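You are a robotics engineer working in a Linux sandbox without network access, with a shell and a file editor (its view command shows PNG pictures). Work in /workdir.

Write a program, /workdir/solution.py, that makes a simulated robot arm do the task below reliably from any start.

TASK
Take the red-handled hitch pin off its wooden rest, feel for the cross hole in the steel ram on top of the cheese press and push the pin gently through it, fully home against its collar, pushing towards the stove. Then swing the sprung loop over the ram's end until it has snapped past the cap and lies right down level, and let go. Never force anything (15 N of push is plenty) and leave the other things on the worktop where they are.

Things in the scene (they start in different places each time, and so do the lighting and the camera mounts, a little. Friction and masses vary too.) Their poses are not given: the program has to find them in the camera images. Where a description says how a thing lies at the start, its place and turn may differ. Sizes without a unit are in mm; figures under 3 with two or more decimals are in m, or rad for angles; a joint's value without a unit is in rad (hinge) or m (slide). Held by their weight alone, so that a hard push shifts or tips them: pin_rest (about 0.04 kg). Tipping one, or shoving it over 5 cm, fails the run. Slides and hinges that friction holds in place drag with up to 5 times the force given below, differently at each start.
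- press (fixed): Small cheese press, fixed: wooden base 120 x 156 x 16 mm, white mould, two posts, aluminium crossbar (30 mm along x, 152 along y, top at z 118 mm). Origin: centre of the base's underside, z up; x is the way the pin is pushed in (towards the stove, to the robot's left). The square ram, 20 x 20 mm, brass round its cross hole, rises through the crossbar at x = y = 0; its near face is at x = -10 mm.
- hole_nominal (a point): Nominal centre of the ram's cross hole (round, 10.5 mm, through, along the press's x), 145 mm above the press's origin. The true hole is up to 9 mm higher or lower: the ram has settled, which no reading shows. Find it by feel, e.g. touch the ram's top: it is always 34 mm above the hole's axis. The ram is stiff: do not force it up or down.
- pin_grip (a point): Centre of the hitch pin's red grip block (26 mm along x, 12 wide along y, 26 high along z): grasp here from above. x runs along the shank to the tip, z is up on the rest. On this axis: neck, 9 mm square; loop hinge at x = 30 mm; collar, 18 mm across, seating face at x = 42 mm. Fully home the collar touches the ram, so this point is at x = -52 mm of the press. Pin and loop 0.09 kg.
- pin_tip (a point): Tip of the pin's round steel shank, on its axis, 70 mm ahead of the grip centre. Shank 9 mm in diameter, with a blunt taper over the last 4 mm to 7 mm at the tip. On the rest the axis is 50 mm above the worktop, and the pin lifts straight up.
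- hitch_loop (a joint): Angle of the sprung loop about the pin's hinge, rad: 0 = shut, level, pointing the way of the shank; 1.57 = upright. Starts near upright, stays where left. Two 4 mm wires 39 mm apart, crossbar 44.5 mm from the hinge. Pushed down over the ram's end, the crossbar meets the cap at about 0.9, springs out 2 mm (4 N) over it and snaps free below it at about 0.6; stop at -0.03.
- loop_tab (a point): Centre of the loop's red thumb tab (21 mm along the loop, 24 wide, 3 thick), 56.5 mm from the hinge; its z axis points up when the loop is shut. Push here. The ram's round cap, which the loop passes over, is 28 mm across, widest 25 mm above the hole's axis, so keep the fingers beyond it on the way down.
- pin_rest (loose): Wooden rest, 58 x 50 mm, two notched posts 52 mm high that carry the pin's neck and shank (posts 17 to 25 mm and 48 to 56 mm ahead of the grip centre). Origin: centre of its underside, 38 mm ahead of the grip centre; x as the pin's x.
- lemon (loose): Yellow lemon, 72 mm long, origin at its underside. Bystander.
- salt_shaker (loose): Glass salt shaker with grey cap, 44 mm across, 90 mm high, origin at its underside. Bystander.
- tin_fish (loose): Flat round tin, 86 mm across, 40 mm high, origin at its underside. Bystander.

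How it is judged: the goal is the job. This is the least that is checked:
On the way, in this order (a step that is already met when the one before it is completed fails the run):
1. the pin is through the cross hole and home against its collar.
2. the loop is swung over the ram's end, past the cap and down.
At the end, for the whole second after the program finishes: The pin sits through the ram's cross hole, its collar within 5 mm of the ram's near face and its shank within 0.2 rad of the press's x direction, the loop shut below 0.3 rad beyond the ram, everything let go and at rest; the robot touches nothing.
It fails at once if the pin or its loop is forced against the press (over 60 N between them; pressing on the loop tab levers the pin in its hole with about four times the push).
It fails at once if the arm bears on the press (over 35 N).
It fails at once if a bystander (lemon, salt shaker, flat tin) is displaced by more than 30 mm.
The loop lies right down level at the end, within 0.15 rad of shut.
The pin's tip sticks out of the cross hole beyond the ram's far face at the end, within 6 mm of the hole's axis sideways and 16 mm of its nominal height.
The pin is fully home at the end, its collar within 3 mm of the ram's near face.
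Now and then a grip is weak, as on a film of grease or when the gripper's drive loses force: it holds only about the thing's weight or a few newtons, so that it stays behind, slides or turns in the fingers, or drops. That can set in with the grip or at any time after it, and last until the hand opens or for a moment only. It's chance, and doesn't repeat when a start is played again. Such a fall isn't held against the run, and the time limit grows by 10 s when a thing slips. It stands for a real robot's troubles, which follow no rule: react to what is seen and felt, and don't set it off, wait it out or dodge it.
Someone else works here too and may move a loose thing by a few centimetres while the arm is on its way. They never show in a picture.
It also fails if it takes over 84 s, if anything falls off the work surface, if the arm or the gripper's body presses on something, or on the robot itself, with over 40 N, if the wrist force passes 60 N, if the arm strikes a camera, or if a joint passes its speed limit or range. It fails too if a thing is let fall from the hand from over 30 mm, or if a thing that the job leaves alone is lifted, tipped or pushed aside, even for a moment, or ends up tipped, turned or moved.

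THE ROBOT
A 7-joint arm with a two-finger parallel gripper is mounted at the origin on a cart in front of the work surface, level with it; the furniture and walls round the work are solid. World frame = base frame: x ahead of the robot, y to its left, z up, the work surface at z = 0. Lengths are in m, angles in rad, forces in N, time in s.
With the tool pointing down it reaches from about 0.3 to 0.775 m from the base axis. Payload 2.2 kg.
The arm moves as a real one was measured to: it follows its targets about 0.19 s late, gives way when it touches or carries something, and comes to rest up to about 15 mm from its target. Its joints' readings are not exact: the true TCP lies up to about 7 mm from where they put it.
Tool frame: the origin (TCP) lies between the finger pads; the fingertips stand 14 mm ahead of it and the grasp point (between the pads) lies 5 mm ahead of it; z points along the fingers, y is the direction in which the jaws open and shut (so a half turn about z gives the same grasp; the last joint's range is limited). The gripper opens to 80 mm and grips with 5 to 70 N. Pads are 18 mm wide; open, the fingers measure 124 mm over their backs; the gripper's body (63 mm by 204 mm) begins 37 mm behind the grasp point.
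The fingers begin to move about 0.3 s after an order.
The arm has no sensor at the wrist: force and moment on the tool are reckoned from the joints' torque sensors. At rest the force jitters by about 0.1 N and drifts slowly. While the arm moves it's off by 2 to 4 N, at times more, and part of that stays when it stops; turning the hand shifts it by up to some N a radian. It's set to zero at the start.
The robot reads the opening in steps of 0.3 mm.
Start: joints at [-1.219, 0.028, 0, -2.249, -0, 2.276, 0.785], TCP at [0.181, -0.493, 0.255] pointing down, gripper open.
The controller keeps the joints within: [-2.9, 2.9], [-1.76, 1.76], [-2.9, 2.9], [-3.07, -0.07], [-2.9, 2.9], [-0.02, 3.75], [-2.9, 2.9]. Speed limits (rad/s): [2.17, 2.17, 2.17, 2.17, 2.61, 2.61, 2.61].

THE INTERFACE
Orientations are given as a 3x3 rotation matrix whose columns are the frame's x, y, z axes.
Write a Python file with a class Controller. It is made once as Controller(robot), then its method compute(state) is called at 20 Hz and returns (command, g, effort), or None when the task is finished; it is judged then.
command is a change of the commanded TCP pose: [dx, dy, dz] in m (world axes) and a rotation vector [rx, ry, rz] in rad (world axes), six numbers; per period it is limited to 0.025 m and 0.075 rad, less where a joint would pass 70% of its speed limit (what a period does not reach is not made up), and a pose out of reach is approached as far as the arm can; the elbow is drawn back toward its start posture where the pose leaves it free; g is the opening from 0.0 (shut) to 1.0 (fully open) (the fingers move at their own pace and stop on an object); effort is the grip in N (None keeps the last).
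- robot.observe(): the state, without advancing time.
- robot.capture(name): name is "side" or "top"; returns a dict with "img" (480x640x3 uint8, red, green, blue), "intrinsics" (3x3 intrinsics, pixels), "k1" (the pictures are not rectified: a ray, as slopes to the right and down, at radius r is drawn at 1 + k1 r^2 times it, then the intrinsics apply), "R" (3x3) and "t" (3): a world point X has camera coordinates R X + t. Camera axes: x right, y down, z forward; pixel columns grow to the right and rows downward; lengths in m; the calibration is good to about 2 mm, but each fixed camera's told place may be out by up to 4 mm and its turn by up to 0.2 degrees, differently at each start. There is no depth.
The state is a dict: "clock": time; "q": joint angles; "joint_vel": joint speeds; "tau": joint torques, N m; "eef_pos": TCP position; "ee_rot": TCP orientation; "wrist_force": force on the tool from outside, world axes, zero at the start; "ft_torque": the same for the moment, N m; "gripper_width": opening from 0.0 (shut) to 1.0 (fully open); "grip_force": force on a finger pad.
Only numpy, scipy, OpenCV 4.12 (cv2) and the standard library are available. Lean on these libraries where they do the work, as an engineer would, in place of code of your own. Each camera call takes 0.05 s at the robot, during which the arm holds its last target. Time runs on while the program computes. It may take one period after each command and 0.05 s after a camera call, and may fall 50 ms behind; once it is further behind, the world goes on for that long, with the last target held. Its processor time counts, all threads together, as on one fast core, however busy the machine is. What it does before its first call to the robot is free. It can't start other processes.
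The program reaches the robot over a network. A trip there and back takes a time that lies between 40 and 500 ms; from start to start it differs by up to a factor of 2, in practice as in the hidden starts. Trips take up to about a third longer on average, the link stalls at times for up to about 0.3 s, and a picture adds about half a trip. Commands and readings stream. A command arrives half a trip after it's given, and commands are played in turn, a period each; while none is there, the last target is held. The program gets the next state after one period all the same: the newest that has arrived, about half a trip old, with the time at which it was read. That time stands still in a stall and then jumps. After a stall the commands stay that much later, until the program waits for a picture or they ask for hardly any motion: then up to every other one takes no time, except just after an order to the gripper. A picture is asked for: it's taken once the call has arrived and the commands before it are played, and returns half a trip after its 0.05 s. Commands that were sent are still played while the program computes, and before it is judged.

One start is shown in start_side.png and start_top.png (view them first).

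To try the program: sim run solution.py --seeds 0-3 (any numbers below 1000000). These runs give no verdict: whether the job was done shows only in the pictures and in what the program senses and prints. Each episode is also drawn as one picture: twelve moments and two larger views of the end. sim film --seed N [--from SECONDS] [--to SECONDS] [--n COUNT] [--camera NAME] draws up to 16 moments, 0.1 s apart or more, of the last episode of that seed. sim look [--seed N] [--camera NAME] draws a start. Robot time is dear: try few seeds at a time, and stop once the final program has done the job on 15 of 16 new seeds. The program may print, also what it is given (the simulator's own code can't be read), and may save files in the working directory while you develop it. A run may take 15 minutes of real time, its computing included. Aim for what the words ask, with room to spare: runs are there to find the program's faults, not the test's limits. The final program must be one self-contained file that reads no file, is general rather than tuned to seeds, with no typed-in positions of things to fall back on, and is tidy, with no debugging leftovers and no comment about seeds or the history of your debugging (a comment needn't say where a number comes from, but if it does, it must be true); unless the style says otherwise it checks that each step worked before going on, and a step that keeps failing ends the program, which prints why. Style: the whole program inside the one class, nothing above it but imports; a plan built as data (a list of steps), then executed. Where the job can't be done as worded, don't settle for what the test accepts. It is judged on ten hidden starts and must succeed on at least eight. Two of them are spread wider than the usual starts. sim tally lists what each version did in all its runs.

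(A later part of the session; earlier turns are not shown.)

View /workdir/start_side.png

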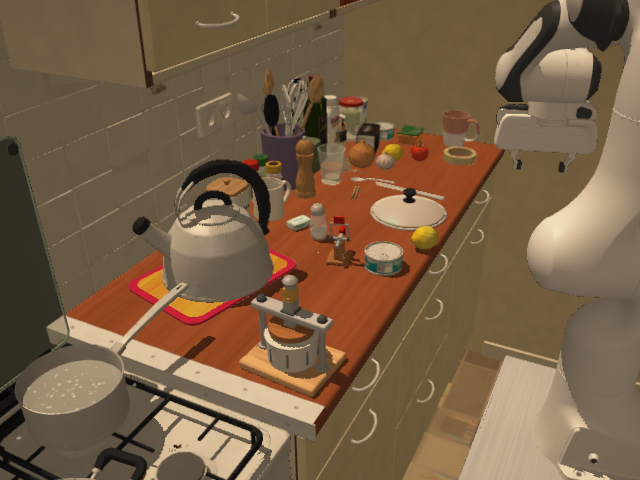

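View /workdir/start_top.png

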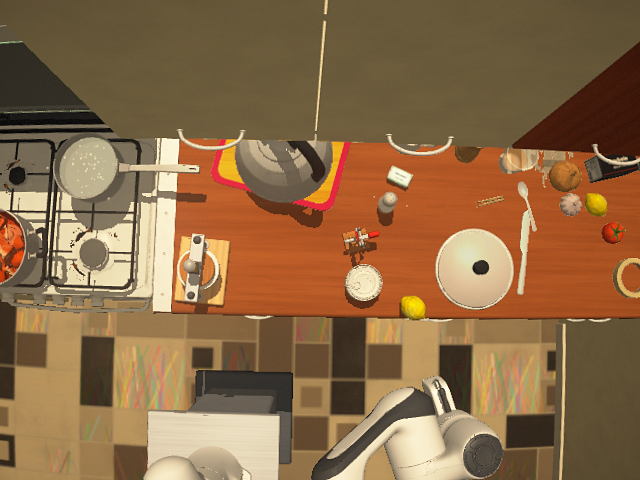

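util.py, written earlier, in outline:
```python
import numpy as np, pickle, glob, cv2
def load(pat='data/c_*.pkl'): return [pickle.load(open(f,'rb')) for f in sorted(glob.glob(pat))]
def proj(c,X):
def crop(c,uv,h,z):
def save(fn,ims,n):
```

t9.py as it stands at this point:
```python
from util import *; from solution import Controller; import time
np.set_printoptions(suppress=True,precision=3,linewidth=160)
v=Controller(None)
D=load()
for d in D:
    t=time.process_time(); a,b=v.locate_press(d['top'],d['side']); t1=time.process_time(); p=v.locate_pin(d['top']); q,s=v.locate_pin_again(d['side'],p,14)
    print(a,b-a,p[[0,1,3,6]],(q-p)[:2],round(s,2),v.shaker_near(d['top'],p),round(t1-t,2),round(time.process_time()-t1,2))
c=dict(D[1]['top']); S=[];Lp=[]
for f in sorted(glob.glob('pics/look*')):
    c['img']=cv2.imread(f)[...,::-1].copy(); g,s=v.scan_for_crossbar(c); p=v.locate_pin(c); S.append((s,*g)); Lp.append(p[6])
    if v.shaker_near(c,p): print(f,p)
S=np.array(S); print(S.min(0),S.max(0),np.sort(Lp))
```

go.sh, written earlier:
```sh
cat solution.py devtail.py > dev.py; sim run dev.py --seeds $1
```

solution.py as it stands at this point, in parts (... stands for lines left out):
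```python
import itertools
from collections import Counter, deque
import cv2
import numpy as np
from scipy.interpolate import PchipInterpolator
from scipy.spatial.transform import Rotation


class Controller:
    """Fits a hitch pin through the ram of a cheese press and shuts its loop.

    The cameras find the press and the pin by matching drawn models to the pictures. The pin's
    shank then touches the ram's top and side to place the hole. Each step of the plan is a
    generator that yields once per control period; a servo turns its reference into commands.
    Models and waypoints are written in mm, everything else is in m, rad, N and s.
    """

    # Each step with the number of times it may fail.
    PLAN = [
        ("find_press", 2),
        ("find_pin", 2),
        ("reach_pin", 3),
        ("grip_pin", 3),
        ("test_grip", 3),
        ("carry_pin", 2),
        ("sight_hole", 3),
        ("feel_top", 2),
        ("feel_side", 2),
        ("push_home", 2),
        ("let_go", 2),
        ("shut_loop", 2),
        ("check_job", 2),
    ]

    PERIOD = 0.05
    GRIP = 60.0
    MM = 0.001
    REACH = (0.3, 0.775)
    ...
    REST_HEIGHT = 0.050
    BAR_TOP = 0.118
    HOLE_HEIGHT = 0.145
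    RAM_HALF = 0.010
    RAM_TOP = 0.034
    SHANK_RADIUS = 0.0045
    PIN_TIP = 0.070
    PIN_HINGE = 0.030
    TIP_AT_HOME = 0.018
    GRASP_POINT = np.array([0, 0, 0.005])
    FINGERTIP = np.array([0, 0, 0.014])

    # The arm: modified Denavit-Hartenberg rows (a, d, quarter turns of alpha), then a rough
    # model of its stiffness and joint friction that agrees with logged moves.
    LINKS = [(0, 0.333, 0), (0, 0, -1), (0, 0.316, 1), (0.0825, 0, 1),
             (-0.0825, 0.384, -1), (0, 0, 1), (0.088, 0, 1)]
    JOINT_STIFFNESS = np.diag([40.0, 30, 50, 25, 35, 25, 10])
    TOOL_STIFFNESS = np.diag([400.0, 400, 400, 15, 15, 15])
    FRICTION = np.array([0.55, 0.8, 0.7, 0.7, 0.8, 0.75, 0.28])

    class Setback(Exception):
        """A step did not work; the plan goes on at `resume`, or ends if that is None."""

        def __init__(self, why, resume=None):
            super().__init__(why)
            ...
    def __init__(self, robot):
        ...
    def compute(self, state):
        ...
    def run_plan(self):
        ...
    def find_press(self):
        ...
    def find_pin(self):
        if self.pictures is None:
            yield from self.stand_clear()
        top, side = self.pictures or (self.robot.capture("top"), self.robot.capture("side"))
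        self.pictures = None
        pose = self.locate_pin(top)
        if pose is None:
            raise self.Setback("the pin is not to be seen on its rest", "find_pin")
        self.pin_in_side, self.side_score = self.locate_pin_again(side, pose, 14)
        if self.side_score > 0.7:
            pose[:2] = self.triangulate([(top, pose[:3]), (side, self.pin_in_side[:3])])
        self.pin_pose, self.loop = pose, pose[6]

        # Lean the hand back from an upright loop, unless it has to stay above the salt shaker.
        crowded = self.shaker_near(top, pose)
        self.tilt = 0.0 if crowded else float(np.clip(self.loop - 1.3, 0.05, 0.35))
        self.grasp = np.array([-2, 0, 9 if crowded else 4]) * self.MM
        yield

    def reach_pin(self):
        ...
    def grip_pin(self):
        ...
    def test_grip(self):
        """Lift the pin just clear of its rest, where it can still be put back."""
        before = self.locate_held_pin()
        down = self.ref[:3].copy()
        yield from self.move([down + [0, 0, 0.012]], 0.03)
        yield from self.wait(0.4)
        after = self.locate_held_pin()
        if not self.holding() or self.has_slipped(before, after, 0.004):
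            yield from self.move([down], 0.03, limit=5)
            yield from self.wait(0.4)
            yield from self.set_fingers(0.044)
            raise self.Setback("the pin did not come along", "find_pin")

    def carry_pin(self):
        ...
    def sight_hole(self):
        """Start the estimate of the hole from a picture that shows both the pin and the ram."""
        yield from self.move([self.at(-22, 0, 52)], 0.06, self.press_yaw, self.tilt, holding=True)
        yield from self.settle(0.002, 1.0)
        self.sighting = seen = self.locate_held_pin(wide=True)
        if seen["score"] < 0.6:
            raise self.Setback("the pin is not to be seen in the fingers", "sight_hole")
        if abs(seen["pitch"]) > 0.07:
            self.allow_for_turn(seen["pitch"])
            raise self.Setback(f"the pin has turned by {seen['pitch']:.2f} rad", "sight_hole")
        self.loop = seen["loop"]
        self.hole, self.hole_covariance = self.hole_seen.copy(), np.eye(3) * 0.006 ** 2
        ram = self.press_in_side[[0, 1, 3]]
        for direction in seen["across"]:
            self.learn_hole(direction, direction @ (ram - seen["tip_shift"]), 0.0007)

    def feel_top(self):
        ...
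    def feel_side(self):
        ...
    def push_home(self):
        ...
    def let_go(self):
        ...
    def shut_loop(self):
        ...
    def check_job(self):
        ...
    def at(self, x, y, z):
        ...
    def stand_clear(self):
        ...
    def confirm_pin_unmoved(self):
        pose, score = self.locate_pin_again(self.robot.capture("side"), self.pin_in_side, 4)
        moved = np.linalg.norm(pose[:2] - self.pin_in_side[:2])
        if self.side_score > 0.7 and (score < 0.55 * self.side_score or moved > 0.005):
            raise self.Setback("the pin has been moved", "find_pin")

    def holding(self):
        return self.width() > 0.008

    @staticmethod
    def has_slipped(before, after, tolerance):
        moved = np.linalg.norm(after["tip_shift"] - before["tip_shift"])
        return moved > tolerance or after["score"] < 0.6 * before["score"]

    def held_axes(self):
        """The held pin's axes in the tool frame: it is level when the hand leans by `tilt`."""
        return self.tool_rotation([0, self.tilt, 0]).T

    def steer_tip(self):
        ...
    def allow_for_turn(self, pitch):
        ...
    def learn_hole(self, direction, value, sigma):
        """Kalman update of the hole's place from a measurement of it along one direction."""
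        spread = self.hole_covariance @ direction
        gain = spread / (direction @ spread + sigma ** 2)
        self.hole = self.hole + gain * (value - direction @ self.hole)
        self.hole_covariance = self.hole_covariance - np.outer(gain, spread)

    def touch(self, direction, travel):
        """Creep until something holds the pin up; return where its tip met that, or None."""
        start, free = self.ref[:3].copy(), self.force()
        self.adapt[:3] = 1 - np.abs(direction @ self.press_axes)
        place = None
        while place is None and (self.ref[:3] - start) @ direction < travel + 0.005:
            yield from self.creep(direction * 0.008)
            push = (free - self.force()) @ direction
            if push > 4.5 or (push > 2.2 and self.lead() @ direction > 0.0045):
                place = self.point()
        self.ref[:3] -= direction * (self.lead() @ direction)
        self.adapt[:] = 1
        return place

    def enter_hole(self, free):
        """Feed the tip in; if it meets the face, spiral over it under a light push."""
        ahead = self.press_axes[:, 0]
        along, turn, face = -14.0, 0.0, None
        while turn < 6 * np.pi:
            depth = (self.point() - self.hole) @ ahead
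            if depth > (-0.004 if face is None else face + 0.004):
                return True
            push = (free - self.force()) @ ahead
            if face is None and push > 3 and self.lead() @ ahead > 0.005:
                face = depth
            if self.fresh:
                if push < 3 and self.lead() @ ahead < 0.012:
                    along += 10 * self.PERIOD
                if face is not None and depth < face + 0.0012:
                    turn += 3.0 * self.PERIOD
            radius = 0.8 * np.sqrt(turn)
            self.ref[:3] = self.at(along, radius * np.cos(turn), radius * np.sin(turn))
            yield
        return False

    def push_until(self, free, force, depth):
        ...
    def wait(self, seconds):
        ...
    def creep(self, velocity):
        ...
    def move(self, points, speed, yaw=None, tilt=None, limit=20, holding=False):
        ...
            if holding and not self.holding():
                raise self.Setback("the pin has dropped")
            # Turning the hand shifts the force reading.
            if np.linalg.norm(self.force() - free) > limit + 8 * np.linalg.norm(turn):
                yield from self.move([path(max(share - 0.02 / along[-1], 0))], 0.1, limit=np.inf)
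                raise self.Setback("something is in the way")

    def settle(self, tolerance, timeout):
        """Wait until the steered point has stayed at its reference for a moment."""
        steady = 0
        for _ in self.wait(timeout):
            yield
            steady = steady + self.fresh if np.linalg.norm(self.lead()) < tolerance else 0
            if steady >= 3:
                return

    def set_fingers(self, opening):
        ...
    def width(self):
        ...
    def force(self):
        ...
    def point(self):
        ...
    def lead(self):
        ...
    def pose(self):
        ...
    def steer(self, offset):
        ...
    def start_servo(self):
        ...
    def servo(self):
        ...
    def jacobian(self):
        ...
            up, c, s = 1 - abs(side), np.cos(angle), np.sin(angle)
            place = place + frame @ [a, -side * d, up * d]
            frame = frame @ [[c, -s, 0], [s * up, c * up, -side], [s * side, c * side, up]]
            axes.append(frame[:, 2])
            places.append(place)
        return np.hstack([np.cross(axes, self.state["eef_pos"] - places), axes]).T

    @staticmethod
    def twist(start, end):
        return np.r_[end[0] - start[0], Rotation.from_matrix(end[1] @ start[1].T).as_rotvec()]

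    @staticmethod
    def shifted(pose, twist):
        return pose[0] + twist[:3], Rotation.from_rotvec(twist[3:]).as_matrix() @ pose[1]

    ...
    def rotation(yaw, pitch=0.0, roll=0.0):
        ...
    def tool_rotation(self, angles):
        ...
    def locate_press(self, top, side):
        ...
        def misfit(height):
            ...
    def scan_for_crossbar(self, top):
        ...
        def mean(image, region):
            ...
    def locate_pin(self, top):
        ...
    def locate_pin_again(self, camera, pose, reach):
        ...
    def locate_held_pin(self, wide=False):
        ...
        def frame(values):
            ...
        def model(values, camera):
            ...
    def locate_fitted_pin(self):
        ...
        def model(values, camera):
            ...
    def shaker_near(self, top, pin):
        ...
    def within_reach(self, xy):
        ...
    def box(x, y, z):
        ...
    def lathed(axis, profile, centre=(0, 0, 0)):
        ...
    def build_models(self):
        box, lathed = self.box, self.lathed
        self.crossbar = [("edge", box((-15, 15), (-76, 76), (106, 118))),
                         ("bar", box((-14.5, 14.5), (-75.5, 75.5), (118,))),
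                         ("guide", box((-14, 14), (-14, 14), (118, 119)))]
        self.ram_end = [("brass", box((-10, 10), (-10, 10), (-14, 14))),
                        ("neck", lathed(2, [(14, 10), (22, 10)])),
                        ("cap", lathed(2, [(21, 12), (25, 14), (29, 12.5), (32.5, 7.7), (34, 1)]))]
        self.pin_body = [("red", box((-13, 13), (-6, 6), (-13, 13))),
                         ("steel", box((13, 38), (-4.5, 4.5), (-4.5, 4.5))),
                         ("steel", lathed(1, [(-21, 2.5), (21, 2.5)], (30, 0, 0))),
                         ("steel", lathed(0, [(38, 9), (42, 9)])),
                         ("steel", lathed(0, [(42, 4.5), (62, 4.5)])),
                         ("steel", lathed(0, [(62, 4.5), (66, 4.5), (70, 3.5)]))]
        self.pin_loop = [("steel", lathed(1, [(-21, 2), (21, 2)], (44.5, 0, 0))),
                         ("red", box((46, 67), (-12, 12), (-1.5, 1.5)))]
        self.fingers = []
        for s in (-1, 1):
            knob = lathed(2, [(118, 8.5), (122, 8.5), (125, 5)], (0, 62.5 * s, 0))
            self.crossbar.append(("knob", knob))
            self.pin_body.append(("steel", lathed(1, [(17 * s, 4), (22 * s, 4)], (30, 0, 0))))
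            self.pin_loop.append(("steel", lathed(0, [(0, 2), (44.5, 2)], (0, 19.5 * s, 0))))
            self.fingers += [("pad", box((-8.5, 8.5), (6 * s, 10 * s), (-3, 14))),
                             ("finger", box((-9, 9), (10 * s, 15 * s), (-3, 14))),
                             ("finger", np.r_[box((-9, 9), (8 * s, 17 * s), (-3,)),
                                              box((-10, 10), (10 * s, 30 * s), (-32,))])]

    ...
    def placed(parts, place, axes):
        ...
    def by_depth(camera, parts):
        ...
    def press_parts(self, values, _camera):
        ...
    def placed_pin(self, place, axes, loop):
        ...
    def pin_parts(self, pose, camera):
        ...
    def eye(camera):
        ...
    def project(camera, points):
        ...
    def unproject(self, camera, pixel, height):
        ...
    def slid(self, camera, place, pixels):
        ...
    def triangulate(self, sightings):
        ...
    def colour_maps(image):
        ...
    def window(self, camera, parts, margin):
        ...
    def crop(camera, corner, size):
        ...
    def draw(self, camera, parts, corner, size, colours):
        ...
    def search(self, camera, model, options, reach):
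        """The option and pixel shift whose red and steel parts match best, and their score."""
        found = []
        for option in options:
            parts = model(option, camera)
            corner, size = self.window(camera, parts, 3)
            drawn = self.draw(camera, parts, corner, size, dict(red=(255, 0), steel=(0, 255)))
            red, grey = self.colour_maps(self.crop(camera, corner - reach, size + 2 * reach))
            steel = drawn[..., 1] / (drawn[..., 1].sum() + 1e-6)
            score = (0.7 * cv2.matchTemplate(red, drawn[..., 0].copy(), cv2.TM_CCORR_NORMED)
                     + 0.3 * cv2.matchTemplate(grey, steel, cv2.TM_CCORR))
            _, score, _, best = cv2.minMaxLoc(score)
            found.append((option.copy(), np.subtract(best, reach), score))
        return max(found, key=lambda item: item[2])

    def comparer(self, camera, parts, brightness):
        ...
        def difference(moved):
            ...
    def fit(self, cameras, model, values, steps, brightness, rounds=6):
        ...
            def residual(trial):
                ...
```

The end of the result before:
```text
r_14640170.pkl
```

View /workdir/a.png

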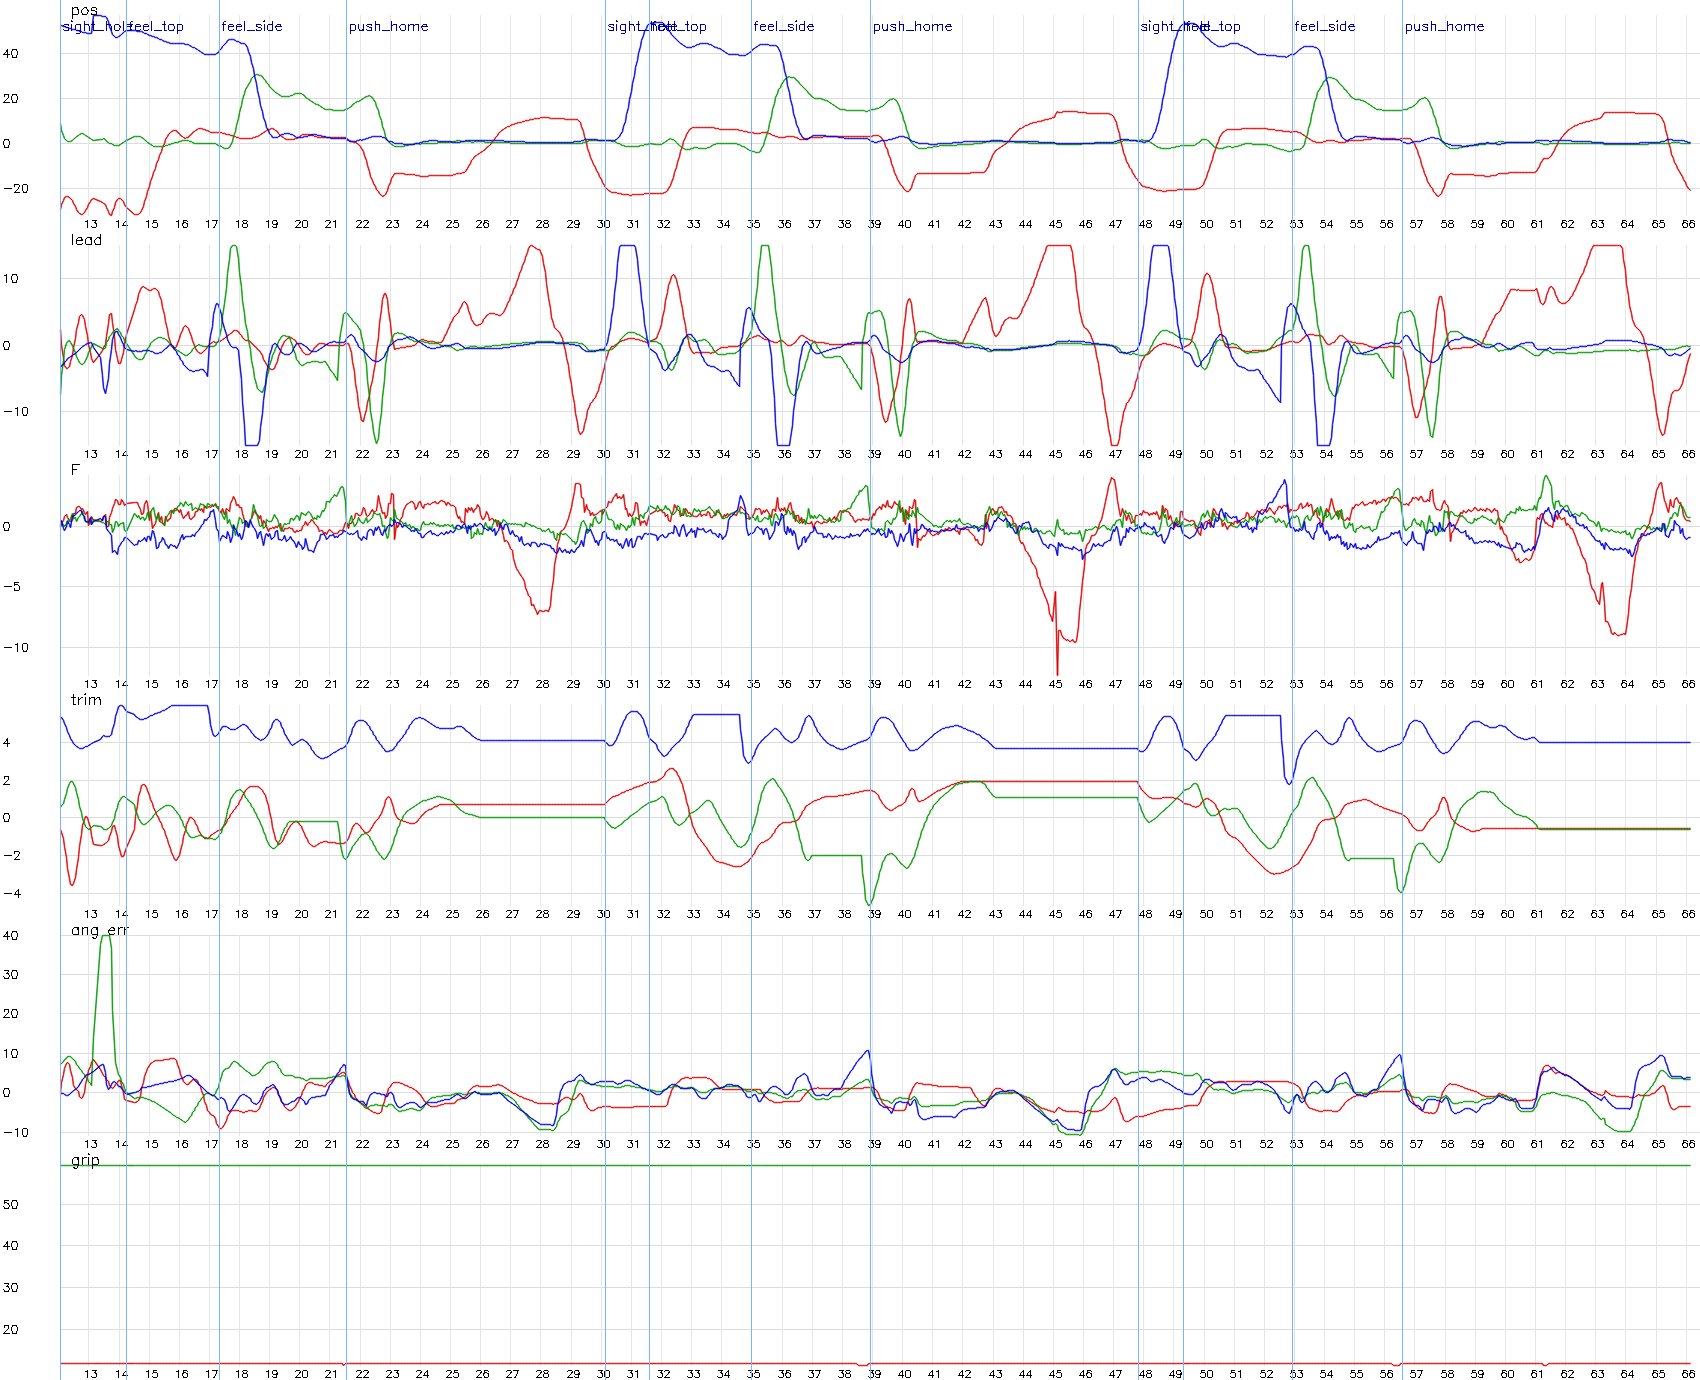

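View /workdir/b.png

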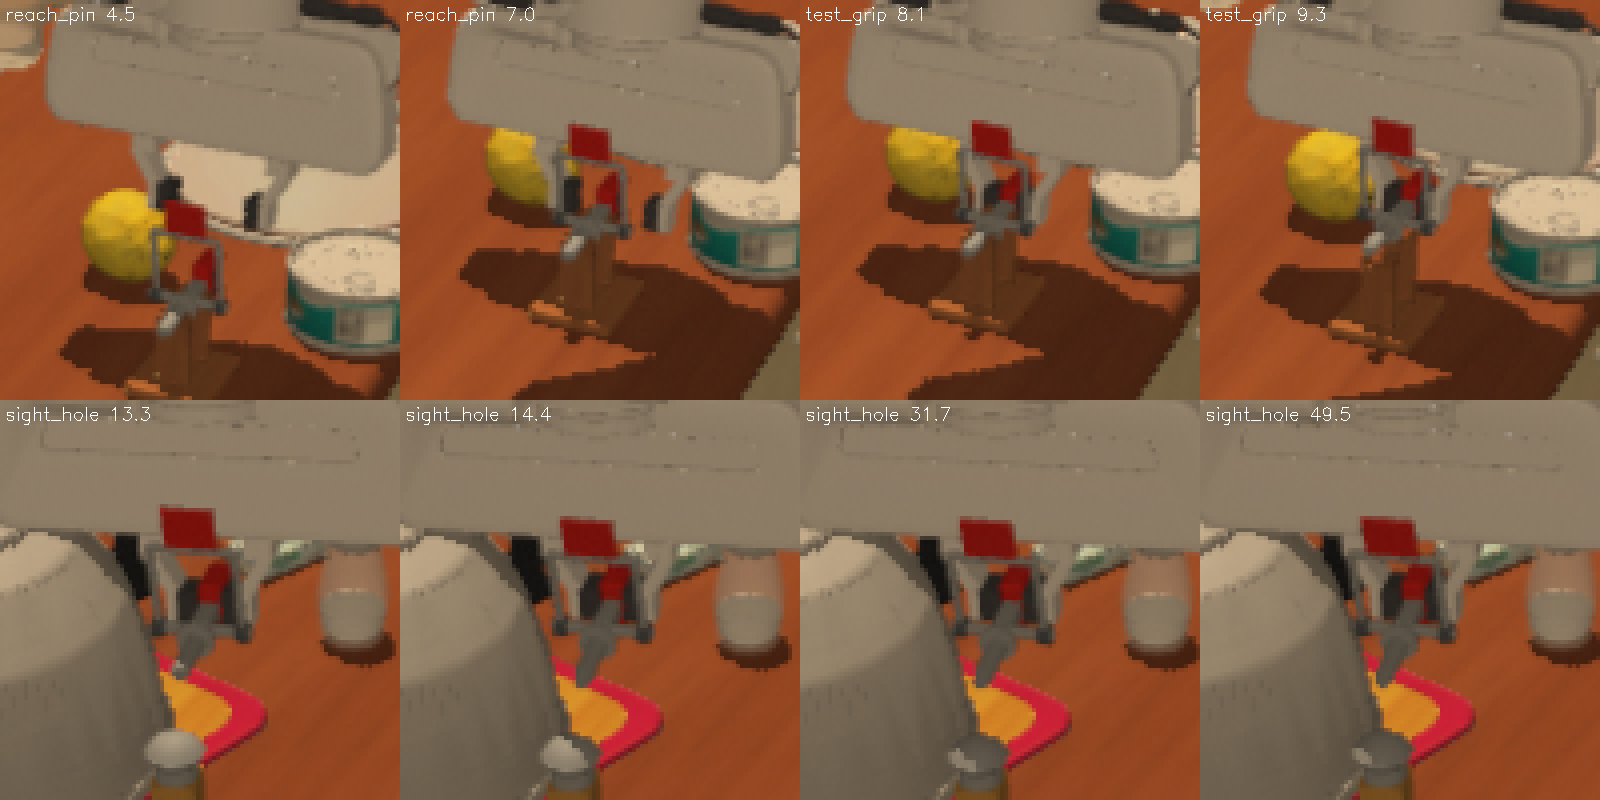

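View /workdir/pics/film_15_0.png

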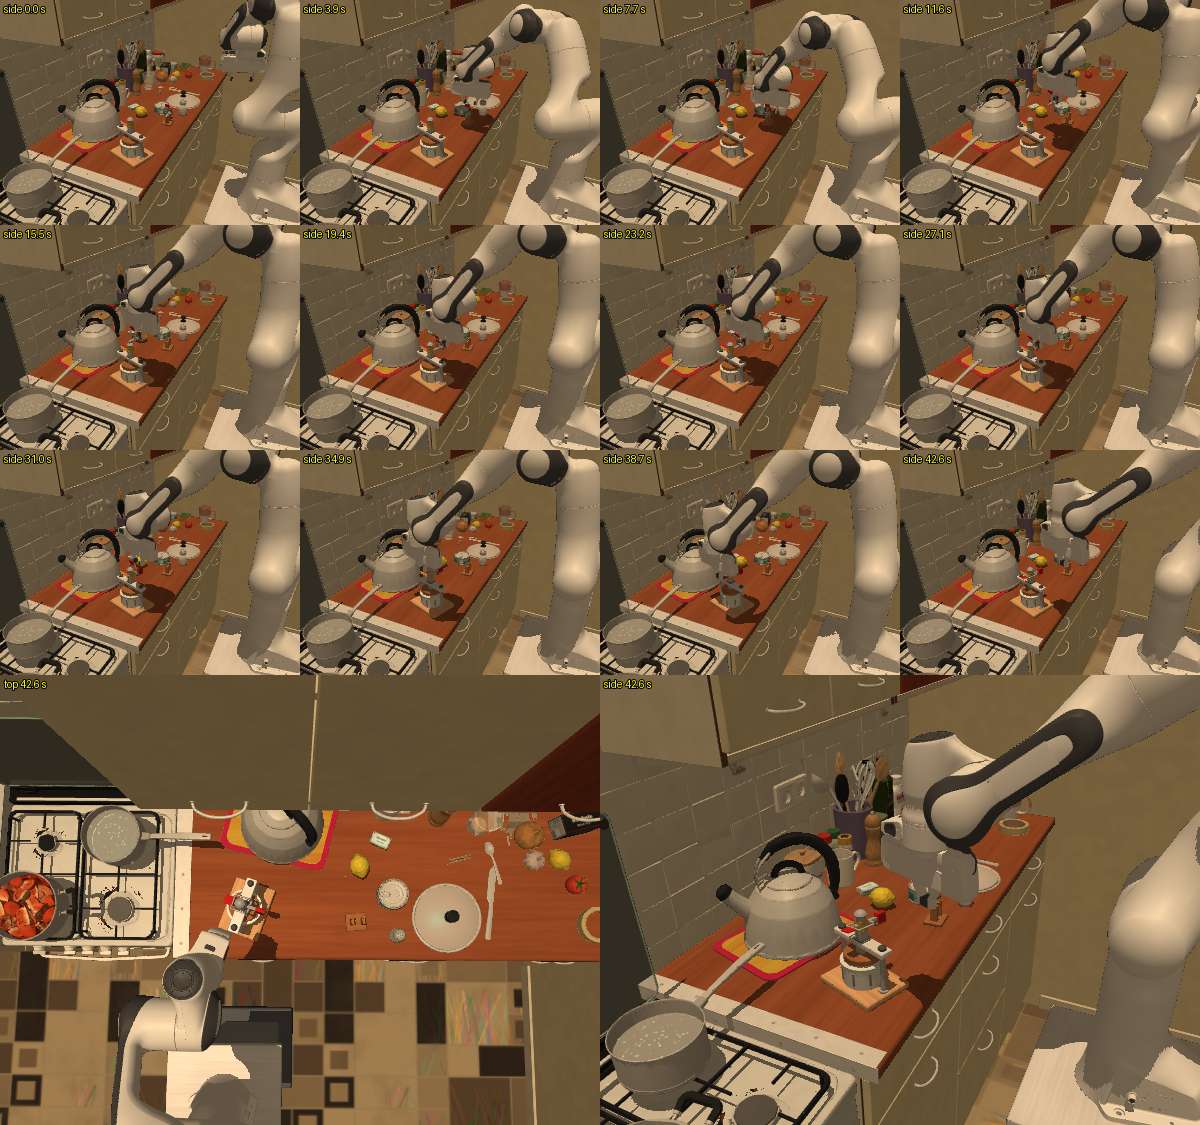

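```bash
cd /workdir; cat > t10.py <<'E'
from util import *; from solution import Controller; import time,sys
np.set_printoptions(suppress=True,precision=3,linewidth=160)
v=Controller(None)
items=[]
log,pics=load('data/e_*.pkl')[-1]; p0=v.locate_pin(pics[0]['top']); first=[(pics[0]['top'],pics[0]['side'])]
for d in pics[4:]: items.append((d['tag'],d['side'],d['st'],.25,np.array([-1,0,4])*.001,0))
log,pics,k=load('data/r_1464*.pkl')[0]; first.append((pics[0]['cam'],pics[1]['cam']))
for p in pics:
    if 'held' in p: items.append((p['tag'],p['cam'],p['st'],.117,np.array([-2,0,4])*.001,1))
loops=[]
for t,s in first:
    p=v.locate_pin(t); q,_=v.locate_pin_again(s,p,14); q=v.fit([s],v.pin_parts,q,[.001,.001,0,.03,0,0,.03],.3); q2=v.fit([s],v.pin_parts,q,[.001,.001,0,.03,.03,0,.03],.3); print(p,q,q2); loops.append(p[6])
ims=[]
for tag,side,st,tilt,gr,i in items:
    tcp,hand=st['eef_pos'],st['ee_rot']; grasp=tcp+hand@v.GRASP_POINT; axes=hand@v.tool_rotation([0,tilt,0]).T; centre=-gr
    ray=grasp-v.eye(side); ac=np.cross(ray,[0,0,1]); ac=np.array([ac,np.cross(ray,ac)]); ac/=np.linalg.norm(ac,axis=1,keepdims=True)
    def mk(kind):
        def model(x,c):
            T=axes@v.rotation(0,x[2]); pin=v.placed_pin(grasp+x[:2]@ac+T@centre,T,x[3])
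            if kind=='nob': return v.by_depth(c,pin[1:])
            f=v.placed(v.fingers,tcp+x[:2]@ac+axes@[x[4],0,x[5]],hand)
            if kind=='order':
                near=1 if hand[:,1]@ray<0 else 0
                fs=[f[:3],f[3:]]; return v.by_depth(c,fs[1-near])+pin[:1]+v.by_depth(c,fs[near])+v.by_depth(c,pin[1:])
            return v.by_depth(c,f+pin)
        return model
    x,sh,_=v.search(side,mk('f'),[np.array([0,0,0,loops[i],0,0])],14); x[:2]=sh*np.linalg.norm(ray)/640
    out=[]
    for kind,steps,w in(('f',[1,1,30,30,0,0],.4),('f',[1,1,30,0,0,0],.4),('order',[1,1,30,0,1,1],.4),('order',[1,1,30,30,1,1],.4),('nob',[1,1,30,0,0,0],.4),('nob',[1,1,30,30,0,0],.4),('nob',[1,1,0,30,0,0],.4)):
        y=v.fit([side],mk(kind),x,np.array(steps)*.001,w,8); out.append('%4.1f %5.1f %6.3f %.2f'%(y[0]*1e3,y[1]*1e3,y[2],y[3]))
        if kind=='order' and steps[3]==0: yy=y
    print('%-10s'%tag,' | '.join(out),yy[4:]*1000)
    u=np.round(proj(side,grasp+axes[:,0]*.02+[0,0,.015])); im=crop(side,u,35,6)
    for m,pts in mk('order')(yy,side): cv2.polylines(im,[cv2.convexHull(((proj(side,pts)-u+35.5)*6).astype(np.int32))],True,(0,255,0) if m in('red','steel') else (0,100,255),1)
    ims.append(im)
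save('a.png',ims,4)
E
python3 t10.py
```

View /workdir/a.png

```text
[ 0.501 -0.407  0.05   1.649  0.     0.     1.222] [ 0.492 -0.394  0.05   1.63   0.     0.     1.211] [ 0.492 -0.394  0.05   1.629 -0.004  0.     1.204]
[ 0.486 -0.389  0.05   1.593  0.     0.     1.417] [ 0.488 -0.397  0.05   1.576  0.     0.     1.409] [ 0.488 -0.397  0.05   1.576 -0.002  0.     1.408]
lift       -0.6   9.1 -0.035 1.17 | -0.6   8.5  0.005 1.22 | -0.2   8.2  0.011 1.22 | -0.1   8.6 -0.019 1.18 | -0.3   8.5  0.006 1.22 | -0.0   9.6 -0.051 1.15 | -0.2   8.4  0.000 1.21 [14.265 -5.479]
carry       4.6   9.2 -0.011 1.21 |  4.5   9.0 -0.002 1.22 |  4.8   8.2  0.011 1.22 |  4.9   8.4  0.003 1.21 |  4.5   8.6  0.003 1.22 |  4.4   8.5  0.007 1.23 |  4.5   8.7  0.000 1.22 [ 2.18  -2.908]
over        4.5   8.8  0.001 1.23 |  4.6   8.9 -0.002 1.22 |  5.0   8.2  0.009 1.22 |  4.9   8.1  0.013 1.23 |  4.6   8.7  0.000 1.22 |  4.3   8.2  0.015 1.24 |  4.5   8.7  0.000 1.23 [ 3.249 -2.659]
ptop        4.2   9.3 -0.034 1.22 |  4.2   9.3 -0.032 1.22 |  4.7   8.3 -0.013 1.22 |  4.6   8.2 -0.006 1.23 |  4.2   8.7 -0.023 1.22 |  3.7   7.3  0.022 1.27 |  4.0   8.1  0.000 1.25 [ 3.047 -2.329]
pside       5.3   8.8  0.004 1.23 |  5.3   8.9  0.001 1.22 |  5.6   8.5  0.009 1.22 |  5.6   8.3  0.015 1.23 |  5.2   8.9 -0.001 1.22 |  4.9   7.7  0.035 1.26 |  5.3   8.9  0.000 1.22 [ 2.874 -2.55 ]
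test_grip   2.3  -2.2 -0.081 1.31 |  1.8  -3.3 -0.011 1.42 |  2.0  -4.3  0.006 1.42 |  2.6  -3.0 -0.073 1.30 |  1.5  -4.1  0.002 1.42 |  1.9  -2.8 -0.055 1.34 |  1.7  -4.4  0.000 1.40 [ 10.599 -12.295]
test_grip   1.8  -2.8 -0.087 1.30 |  1.5  -3.7 -0.022 1.42 |  1.5  -4.7  0.001 1.42 |  2.0  -3.2 -0.088 1.29 |  1.2  -4.7  0.000 1.42 |  1.6  -2.7 -0.088 1.31 |  1.4  -5.2  0.000 1.39 [  8.628 -10.384]
sight_hole  2.7  -1.2 -0.115 1.25 |  2.1  -3.4  0.003 1.42 |  2.1  -3.6  0.010 1.42 |  2.6  -2.3 -0.071 1.30 |  1.2  -3.5  0.008 1.42 |  1.6  -1.6 -0.071 1.32 |  1.3  -3.6  0.000 1.39 [ 2.72  -9.707]
sight_hole  2.1  -0.2 -0.139 1.25 |  1.5  -3.1 -0.001 1.42 |  1.4  -3.2  0.000 1.42 |  2.2  -1.2 -0.107 1.28 |  0.9  -3.1 -0.001 1.42 |  1.5  -1.4 -0.086 1.31 |  1.1  -3.5  0.000 1.40 [ 1.475 -7.763]
sight_hole  3.3  -1.5 -0.122 1.26 |  2.7  -3.9  0.004 1.42 |  2.8  -4.3  0.013 1.42 |  3.4  -2.0 -0.106 1.28 |  2.0  -4.0  0.005 1.42 |  2.6  -2.1 -0.084 1.31 |  2.1  -4.3  0.000 1.39 [ 2.686 -6.858]
sight_hole  3.3  -1.4 -0.123 1.26 |  2.8  -4.2  0.011 1.42 |  2.9  -4.3  0.013 1.42 |  3.4  -2.3 -0.091 1.29 |  2.0  -3.9  0.005 1.42 |  2.6  -2.4 -0.072 1.32 |  2.1  -4.1  0.000 1.40 [ 3.01  -6.512]
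```

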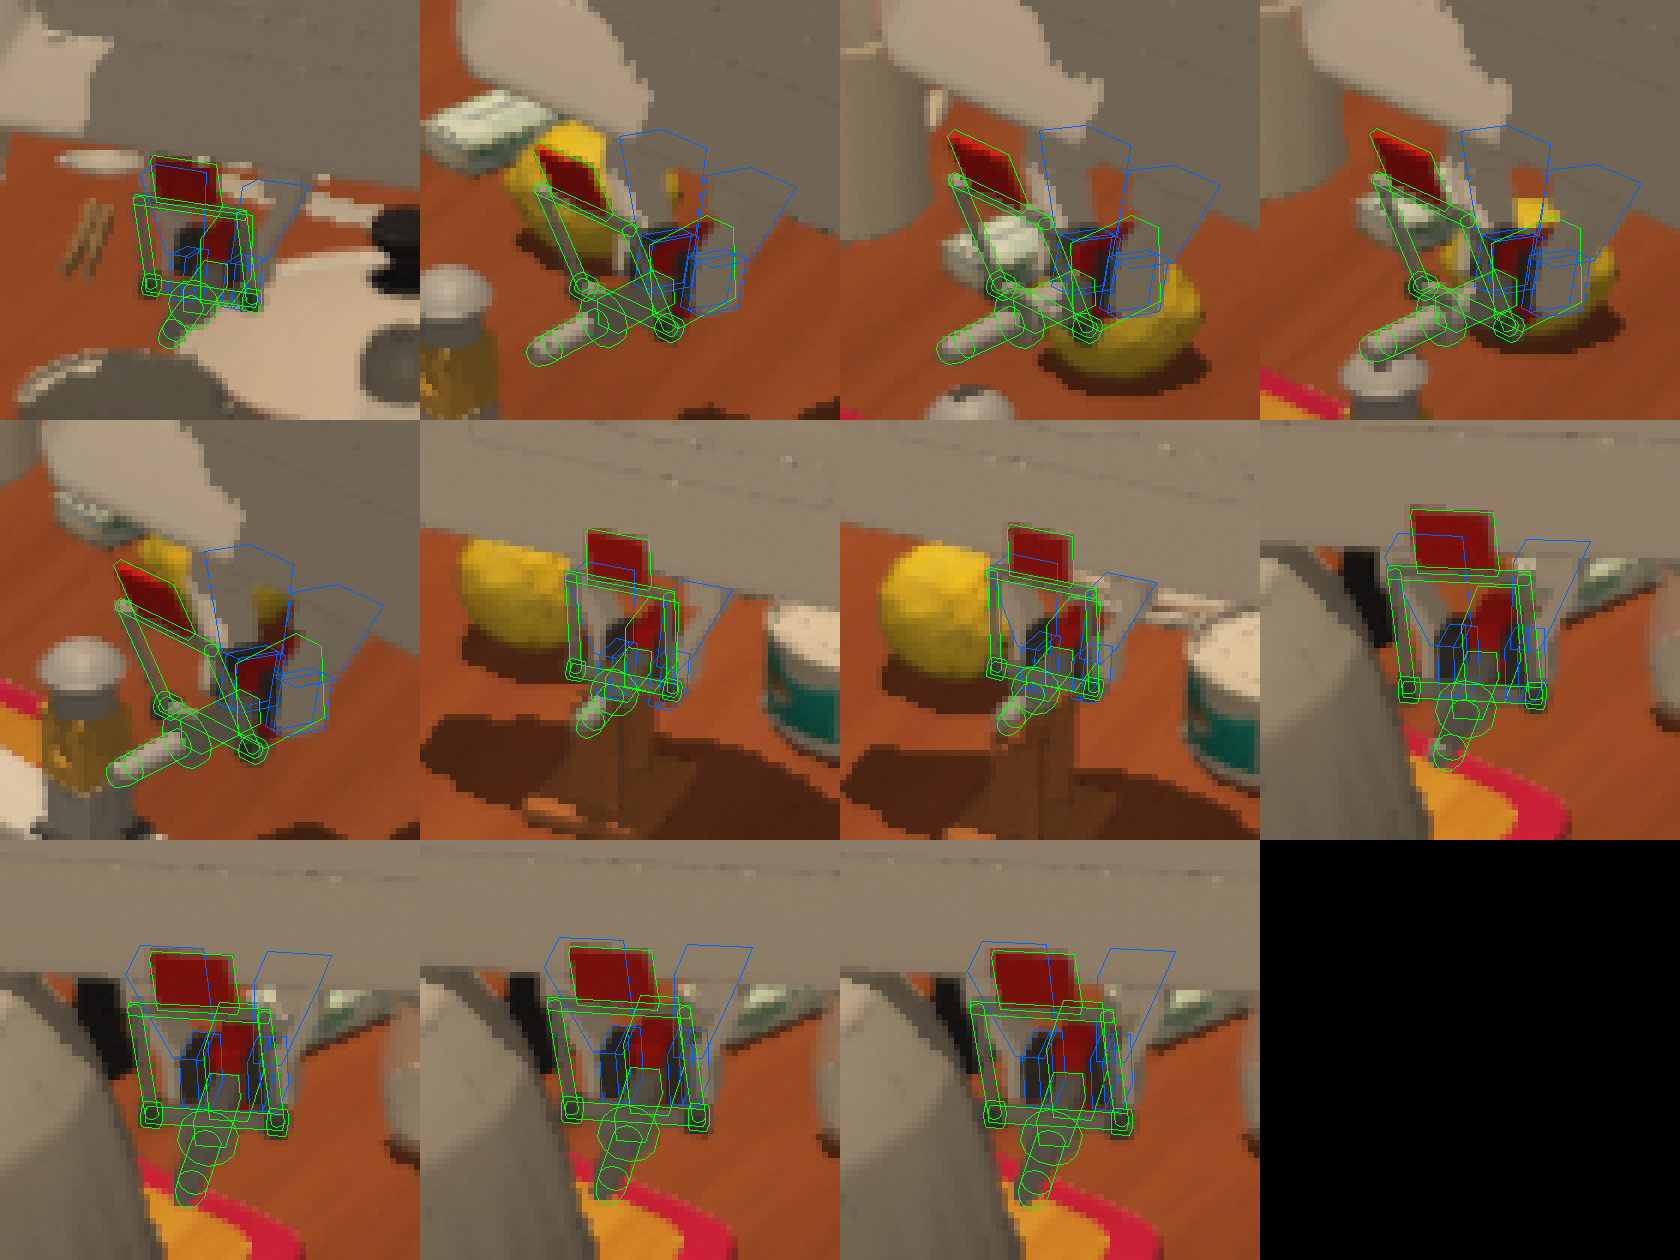

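```bash
cd /workdir; cat > ed.py <<'E'
import re
class Ed:
    def __init__(s): s.s=open('solution.py').read()
    def rep(s,a,b):
        assert s.s.count(a)==1,(s.s.count(a),a); s.s=s.s.replace(a,b)
    def meth(s,name,new):
        m=re.search(r'(    @staticmethod\n)?    def %s\(.*?\n(?=\n    (def |@|# ---)|\Z)'%name,s.s,re.S); assert m,name
        s.s=s.s[:m.start()]+(new.strip('\n')+'\n' if new else '')+s.s[m.end()+(0 if new else 1):]
    def save(s): open('solution.py','w').write(s.s)
E
python3 - <<'E'
from ed import Ed
e=Ed()
e.rep("[0.55, 0.8, 0.7, 0.7, 0.8, 0.75, 0.28]","[0.25, 0.8, 0.3, 0.7, 0.7, 0.75, 0.25]")
e.rep('''        ("push_home", 2),''','''        ("feel_face", 2),
        ("push_home", 2),''')
e.rep("touches the ram's top and side to","touches the ram's top, side and face to")
e.rep("        self.fingers = []\n","")
a=e.s.index("            self.fingers += ["); b=e.s.index("\n    @staticmethod\n    def placed(")
e.s=e.s[:a]+e.s[b:]
e.meth('locate_held_pin','''
    def locate_held_pin(self, pitches=(0,), loop_only=False):
        """How the side camera sees the pin, against where the hand is thought to hold it."""
        side, state = self.robot.capture("side"), self.robot.observe()
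        hand = state["ee_rot"]
        grasp, axes = state["eef_pos"] + hand @ self.GRASP_POINT, hand @ self.held_axes()
        centre = (self.held_centre - self.GRASP_POINT) @ self.held_axes()
        tip = grasp + axes @ (centre + [self.PIN_TIP, 0, 0])
        ray = tip - self.eye(side)
        across = np.cross(ray, [0, 0, 1])
        across = np.array([across, np.cross(ray, across)])
        across /= np.linalg.norm(across, axis=1, keepdims=True)

        def frame(values):
            turned = axes @ self.rotation(0, values[2])
            return grasp + values[:2] @ across + turned @ centre, turned

        def model(values, camera):
            """Without the grip block, which the hand half hides."""
            return self.by_depth(camera, self.placed_pin(*frame(values), values[3])[1:])

        options = [np.array([0, 0, pitch, self.loop]) for pitch in pitches]
        values, shift, _ = self.search(side, model, options, 14)
        values[:2] = shift * np.linalg.norm(ray) / side["intrinsics"][0, 0]
        steps = [0.001, 0.001, 0, 0.03] if loop_only else [0.001, 0.001, 0.03, 0]
        values = self.fit([side], model, values, steps, 0.4, rounds=8)
        place, turned = frame(values)
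        return dict(tip_shift=place + self.PIN_TIP * turned[:, 0] - tip, across=across,
                    pitch=values[2], loop=values[3], score=self.search(side, model, [values], 0)[2])
''')
e.rep('''            steel = drawn[..., 1] / (drawn[..., 1].sum() + 1e-6)
            score = (0.7 * cv2.matchTemplate(red, drawn[..., 0].copy(), cv2.TM_CCORR_NORMED)
                     + 0.3 * cv2.matchTemplate(grey, steel, cv2.TM_CCORR))
''','''            wanted, steel = drawn[..., 0].copy(), drawn[..., 1] / (drawn[..., 1].sum() + 1e-6)
            near = cv2.dilate(np.float32(wanted > 0.3), np.ones((7, 7)))
            wrong = cv2.matchTemplate(red, wanted, cv2.TM_SQDIFF, mask=near)
            score = (0.6 * (1 - wrong / ((wanted ** 2).sum() + 1e-6))
                     + 0.4 * cv2.matchTemplate(grey, steel, cv2.TM_CCORR))
''')
e.rep('''before = self.locate_held_pin()
''','''before = self.locate_held_pin(loop_only=True)
        if before["score"] > 0.5:
            self.loop = before["loop"]
''')
e.rep("self.locate_held_pin(wide=True)","self.locate_held_pin(np.arange(-0.6, 1.7, 0.15))")
e.rep('''        self.loop = seen["loop"]
''','')
e.rep('seen["score"] < 0.6:','seen["score"] < 0.45:')
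e.s=e.s.replace("self.side_score > 0.7","self.side_score > 0.5")
e.meth('push_home','''
    def feel_face(self):
        path = [self.at(-17, 19, 0), self.at(-21, 12, 0), self.at(-17, 7, 0)]
        yield from self.move(path, 0.05, holding=True)
        yield from self.wait(0.3)
        ahead = self.press_axes[:, 0]
        touch = yield from self.touch(ahead, 0.013)
        if touch is None:
            yield from self.move([self.at(-22, 7, 0)], 0.05)
            raise self.Setback("the ram's face was not felt", "sight_hole")
        self.learn_hole(ahead, ahead @ touch + self.RAM_HALF, 0.0005)

    def push_home(self):
        yield from self.move([self.at(-15, 6, 0), self.at(-15, 0, 0), self.at(-13, 0, 0)], 0.03,
                             holding=True)
        yield from self.settle(0.0006, 1.5, axes=(1, 2))
        ahead = self.press_axes[:, 0]
        free = self.force()
        self.adapt[0] = 0
        entered = yield from self.enter_hole(free)
        self.adapt[:] = 0
        if entered:
            yield from self.push_until(free, 8, self.TIP_AT_HOME + 0.005)
        depth = (self.point() - self.hole) @ ahead
        yield from self.move([self.ref[:3] - ahead * max(self.lead() @ ahead - 0.002, 0)], 0.04)
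        if not entered or not -0.0015 < depth - self.TIP_AT_HOME < 0.004:
            yield from self.move([self.at(-22, 0, 0)], 0.03)
            self.adapt[:] = 1
            raise self.Setback(f"the pin stopped {(self.TIP_AT_HOME - depth) * 1000:.0f} mm short",
                               "sight_hole")
''')
e.meth('touch','''
    def touch(self, direction, travel):
        """Creep until something holds the pin up; return where its tip met that, or None."""
        start, free = self.ref[:3].copy(), self.force()
        self.adapt[:3] = 1 - np.abs(direction @ self.press_axes)
        contact = None
        while contact is None and (self.ref[:3] - start) @ direction < travel + 0.005:
            yield from self.creep(direction * 0.009)
            push = (free - self.force()) @ direction
            if push > 4.5 or (push > 2.2 and self.lead() @ direction > 0.0045):
                place = self.point()
                yield from self.wait(0.25)
                if (self.point() - place) @ direction < 0.0012 and self.lead() @ direction > 0.0025:
                    contact = place
        self.ref[:3] -= direction * (self.lead() @ direction)
        yield from self.wait(0.15)
        self.adapt[:] = 1
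        return contact
''')
e.rep("along, turn, face = -14.0,","along, turn, face = -13.0,")
e.rep("def settle(self, tolerance, timeout):","def settle(self, tolerance, timeout, axes=(0, 1, 2)):")
e.rep("            steady = steady + self.fresh if np.linalg.norm(self.lead()) < tolerance else 0","            error = np.linalg.norm(self.lead() @ self.press_axes[:, axes])\n            steady = steady + self.fresh if error < tolerance else 0")
e.save()
E
python3 t9.py | cut -c1-130 | head -12;  sh go.sh 1-4
```

```text
[0.565 0.02  1.631 0.145] [ 0.002  0.001 -0.009 -0.006] [ 0.548 -0.279  1.694  1.37 ] [ 0.003 -0.004] 0.8 False 0.46 0.05
[ 0.534 -0.056  1.23   0.145] [-0.009  0.011 -0.001  0.006] [ 0.501 -0.407  1.649  1.221] [-0.009  0.014] 0.83 True 0.47 0.05
[0.536 0.011 1.885 0.145] [ 0.002 -0.005 -0.005 -0.003] [ 0.486 -0.389  1.592  1.416] [ 0.002 -0.008] 0.79 False 0.45 0.05
[0.502 0.041 1.283 0.145] [-0.002  0.008 -0.007  0.002] [ 0.539 -0.374  1.389  1.394] [-0.001  0.011] 0.77 False 0.49 0.05
[ 0.52  -0.023  1.419  0.145] [ 0.001  0.001  0.    -0.007] [ 0.511 -0.45   1.062  1.459] [ 0.003 -0.   ] 0.78 True 0.47 0.06
[ 0.485 -0.049  1.485  0.145] [-0.     0.003 -0.012  0.01 ] [ 0.526 -0.359  1.634  1.462] [-0.  0.] 0.83 False 0.45 0.06
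[ 0.533 -0.017  1.273  0.145] [0.002 0.005 0.    0.003] [ 0.529 -0.191  2.17   1.427] [0.003 0.003] 0.81 False 0.47 0.06
[ 0.494 -0.06   1.382  0.145] [-0.001  0.003 -0.008 -0.002] [ 0.517 -0.428  1.376  1.332] [ 0.    -0.001] 0.75 False 0.45 0.05
[ 0.565 -0.046  1.324  0.145] [-0.002  0.007 -0.006  0.   ] [ 0.541 -0.245  1.552  1.414] [-0.002  0.006] 0.72 False 0.45 0.04
[0.562 0.022 1.77  0.145] [ 0.002 -0.007 -0.001  0.009] [ 0.515 -0.241  1.039  1.261] [ 0.003 -0.011] 0.78 False 0.44 0.06
[0.57  0.015 1.764 0.145] [-0.01   0.013  0.006  0.006] [ 0.482 -0.269  1.143  1.433] [-0.007  0.013] 0.79 False 0.45 0.05
[ 0.525 -0.058  1.241  0.145] [ 0.014  0.001 -0.008 -0.006] [ 0.514 -0.417  1.584  1.292] [ 0.015 -0.002] 0.76 False 0.46 0.05
seed 1: ran (43.89 s, 0.68 s of it while the program computed)
  peaks (forces smoothed over 0.04 s; joint_speed as a share of its limit): {'wrist_N': 9.42, 'joint_speed': 0.46}
  printed:
    log 14828_f02e
     again [ 2.1 -8. ] 0.79; press [0.536 0.01  0.142] 1.883 pin [ 0.486 -0.391  1.593  1.417] side 0.79 tilt 0.12 [-0.002  0.     0.004]
     again [0.1 0.2] 0.78; again [-0.   0.9] 0.8; test_grip held [ 3.4 -4.1] pitch 0.000 loop 1.40 score 0.84
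     test_grip held [ 3.1 -4.8] pitch 0.000 loop 1.40 score 0.87
     sight_hole held [ 3.9 -3.6] pitch -0.003 loop 1.40 score 0.87
     feel_top innov -2.0 -> hole-seen [-1.4 -3.8 -3.2]
     feel_side innov -0.3 -> hole-seen [-1.6 -4.1 -3.2]
     feel_face innov 2.5 -> hole-seen [ 0.6 -4.  -2.9]
     entered at [-4.   0.   0.4] home at [18.7 -0.4  0. ] F [-10.1   0.3  -1.5]
     fitted [ 0.417 -0.034  0.905]
    The pin is home and its loop is shut.
    find_press@0.0 find_pin@0.7 reach_pin@0.8 grip_pin@6.9 test_grip@7.9 carry_pin@9.2 sight_hole@12.0 feel_top@13.0 feel_side@17.1 feel_face@21.1 push_home@24.9 let_go@30.9 shut_loop@32.5 check_job@40.8
seed 2: ran (43.32 s, 0.74 s of it while the program computed)
  peaks (forces smoothed over 0.04 s; joint_speed as a share of its limit): {'wrist_N': 10.53, 'joint_speed': 0.46}
  printed:
    log 14828_1d55
     again [-0.9 11. ] 0.77; press [0.502 0.043 0.147] 1.28 pin [ 0.54  -0.371  1.391  1.394] side 0.77 tilt 0.09 [-0.002  0.     0.004]
     again [-0.2  0.3] 0.79; again [-0.2  1.2] 0.77; test_grip held [-4.9  2.4] pitch 0.000 loop 1.38 score 0.81
     test_grip held [-5.2  1.4] pitch -0.017 loop 1.38 score 0.84
     sight_hole held [1.2 1.4] pitch -0.004 loop 1.38 score 0.86
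     feel_top innov -0.6 -> hole-seen [ 1.7 -1.6 -2.1]
     feel_side innov 1.3 -> hole-seen [ 2.4 -0.4 -1.8]
     feel_face innov 0.2 -> hole-seen [ 2.6 -0.4 -1.8]
     entered at [-3.8  0.4  0.3] home at [18.3 -0.  -0.5] F [-9.9  1.3  2.7]
     fitted [ 0.814 -0.03   0.881]
    The pin is home and its loop is shut.
    find_press@0.0 find_pin@0.8 reach_pin@0.8 grip_pin@6.7 test_grip@7.7 carry_pin@8.9 sight_hole@11.8 feel_top@12.8 feel_side@16.6 feel_face@20.4 push_home@23.5 let_go@30.0 shut_loop@31.6 check_job@40.2
seed 3: ran (54.96 s, 0.71 s of it while the program computed)
  peaks (forces smoothed over 0.04 s; joint_speed as a share of its limit): {'wrist_N': 9.17, 'joint_speed': 0.49}
  printed:
    log 14828_2581
     again [ 2.9 -3.9] 0.8; press [0.566 0.021 0.139] 1.627 pin [ 0.549 -0.28   1.693  1.37 ] side 0.8 tilt 0.07 [-0.002  0.     0.004]
     again [-0.   0.4] 0.8; again [-0.2  0.9] 0.82; test_grip held [-0.3 -3. ] pitch 0.000 loop 1.37 score 0.81
     test_grip held [-0.9  7.5] pitch -0.019 loop 1.37 score 0.84
    test_grip: the pin did not come along; going back to find_pin.
     again [ 2.8 -4. ] 0.81; press [0.566 0.021 0.139] 1.627 pin [ 0.549 -0.281  1.685  1.371] side 0.81 tilt 0.07 [-0.002  0.     0.004]
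     again [-0.   0.4] 0.82; again [-0.3  1.3] 0.83; test_grip held [-0.4 -1.7] pitch 0.000 loop 1.36 score 0.81
     test_grip held [-0.9 -2.5] pitch -0.006 loop 1.36 score 0.82
     sight_hole held [ 0.1 -0.9] pitch -0.010 loop 1.36 score 0.91
     feel_top innov -2.2 -> hole-seen [-2.1 -2.6 -2.6]
     feel_side innov 0.8 -> hole-seen [-1.5 -2.  -2.5]
     feel_face innov 2.4 -> hole-seen [ 0.5 -1.8 -2.2]
     entered at [-4.  -0.   1.2] home at [18.7 -0.7  1.3] F [-9.5  0.9  1.3]
     fitted [ 0.327 -0.06   0.908]
    The pin is home and its loop is shut.
    find_press@0.0 find_pin@0.7 reach_pin@0.8 grip_pin@6.8 test_grip@7.9 find_pin@11.2 reach_pin@13.7 grip_pin@17.9 test_grip@19.0 carry_pin@20.2 sight_hole@22.4 feel_top@23.1 feel_side@27.4 feel_face@31.3 push_home@35.1 let_go@41.7 shut_loop@43.3 check_job@51.7
seed 4: ran (43.98 s, 0.74 s of it while the program computed)
  peaks (forces smoothed over 0.04 s; joint_speed as a share of its limit): {'wrist_N': 8.89, 'joint_speed': 0.47}
  printed:
    log 14829_b45d
     again [3.  3.3] 0.81; press [ 0.534 -0.015  0.147] 1.273 pin [ 0.531 -0.19   2.166  1.426] side 0.81 tilt 0.13 [-0.002  0.     0.004]
     again [-0.2  0.5] 0.82; again [-0.6  1.2] 0.82; test_grip held [-3.4 -0.5] pitch 0.000 loop 1.41 score 0.78
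     test_grip held [-4.  -1.2] pitch 0.009 loop 1.41 score 0.81
     sight_hole held [5.6 0.5] pitch 0.000 loop 1.41 score 0.86
     feel_top innov -2.0 -> hole-seen [ 3.6 -7.1 -2.6]
     feel_side innov 1.7 -> hole-seen [ 4.5 -5.6 -2.4]
     feel_face innov 1.0 -> hole-seen [ 5.3 -5.5 -2.3]
     entered at [-3.9  1.   0.4] home at [18.5  0.  -0.1] F [-9.4  1.1  1.7]
     fitted [ 0.527 -0.035  0.894]
    The pin is home and its loop is shut.
    find_press@0.0 find_pin@0.8 reach_pin@0.8 grip_pin@7.6 test_grip@8.6 carry_pin@9.9 sight_hole@11.7 feel_top@12.4 feel_side@16.6 feel_face@20.3 push_home@23.7 let_go@29.9 shut_loop@31.5 check_job@40.7
seed 1 drawn, picture: /workdir/pics/film_19_1.png
seed 2 drawn, picture: /workdir/pics/film_19_2.png
seed 3 drawn, picture: /workdir/pics/film_19_3.png
seed 4 drawn, picture: /workdir/pics/film_19_4.png
4 run
```

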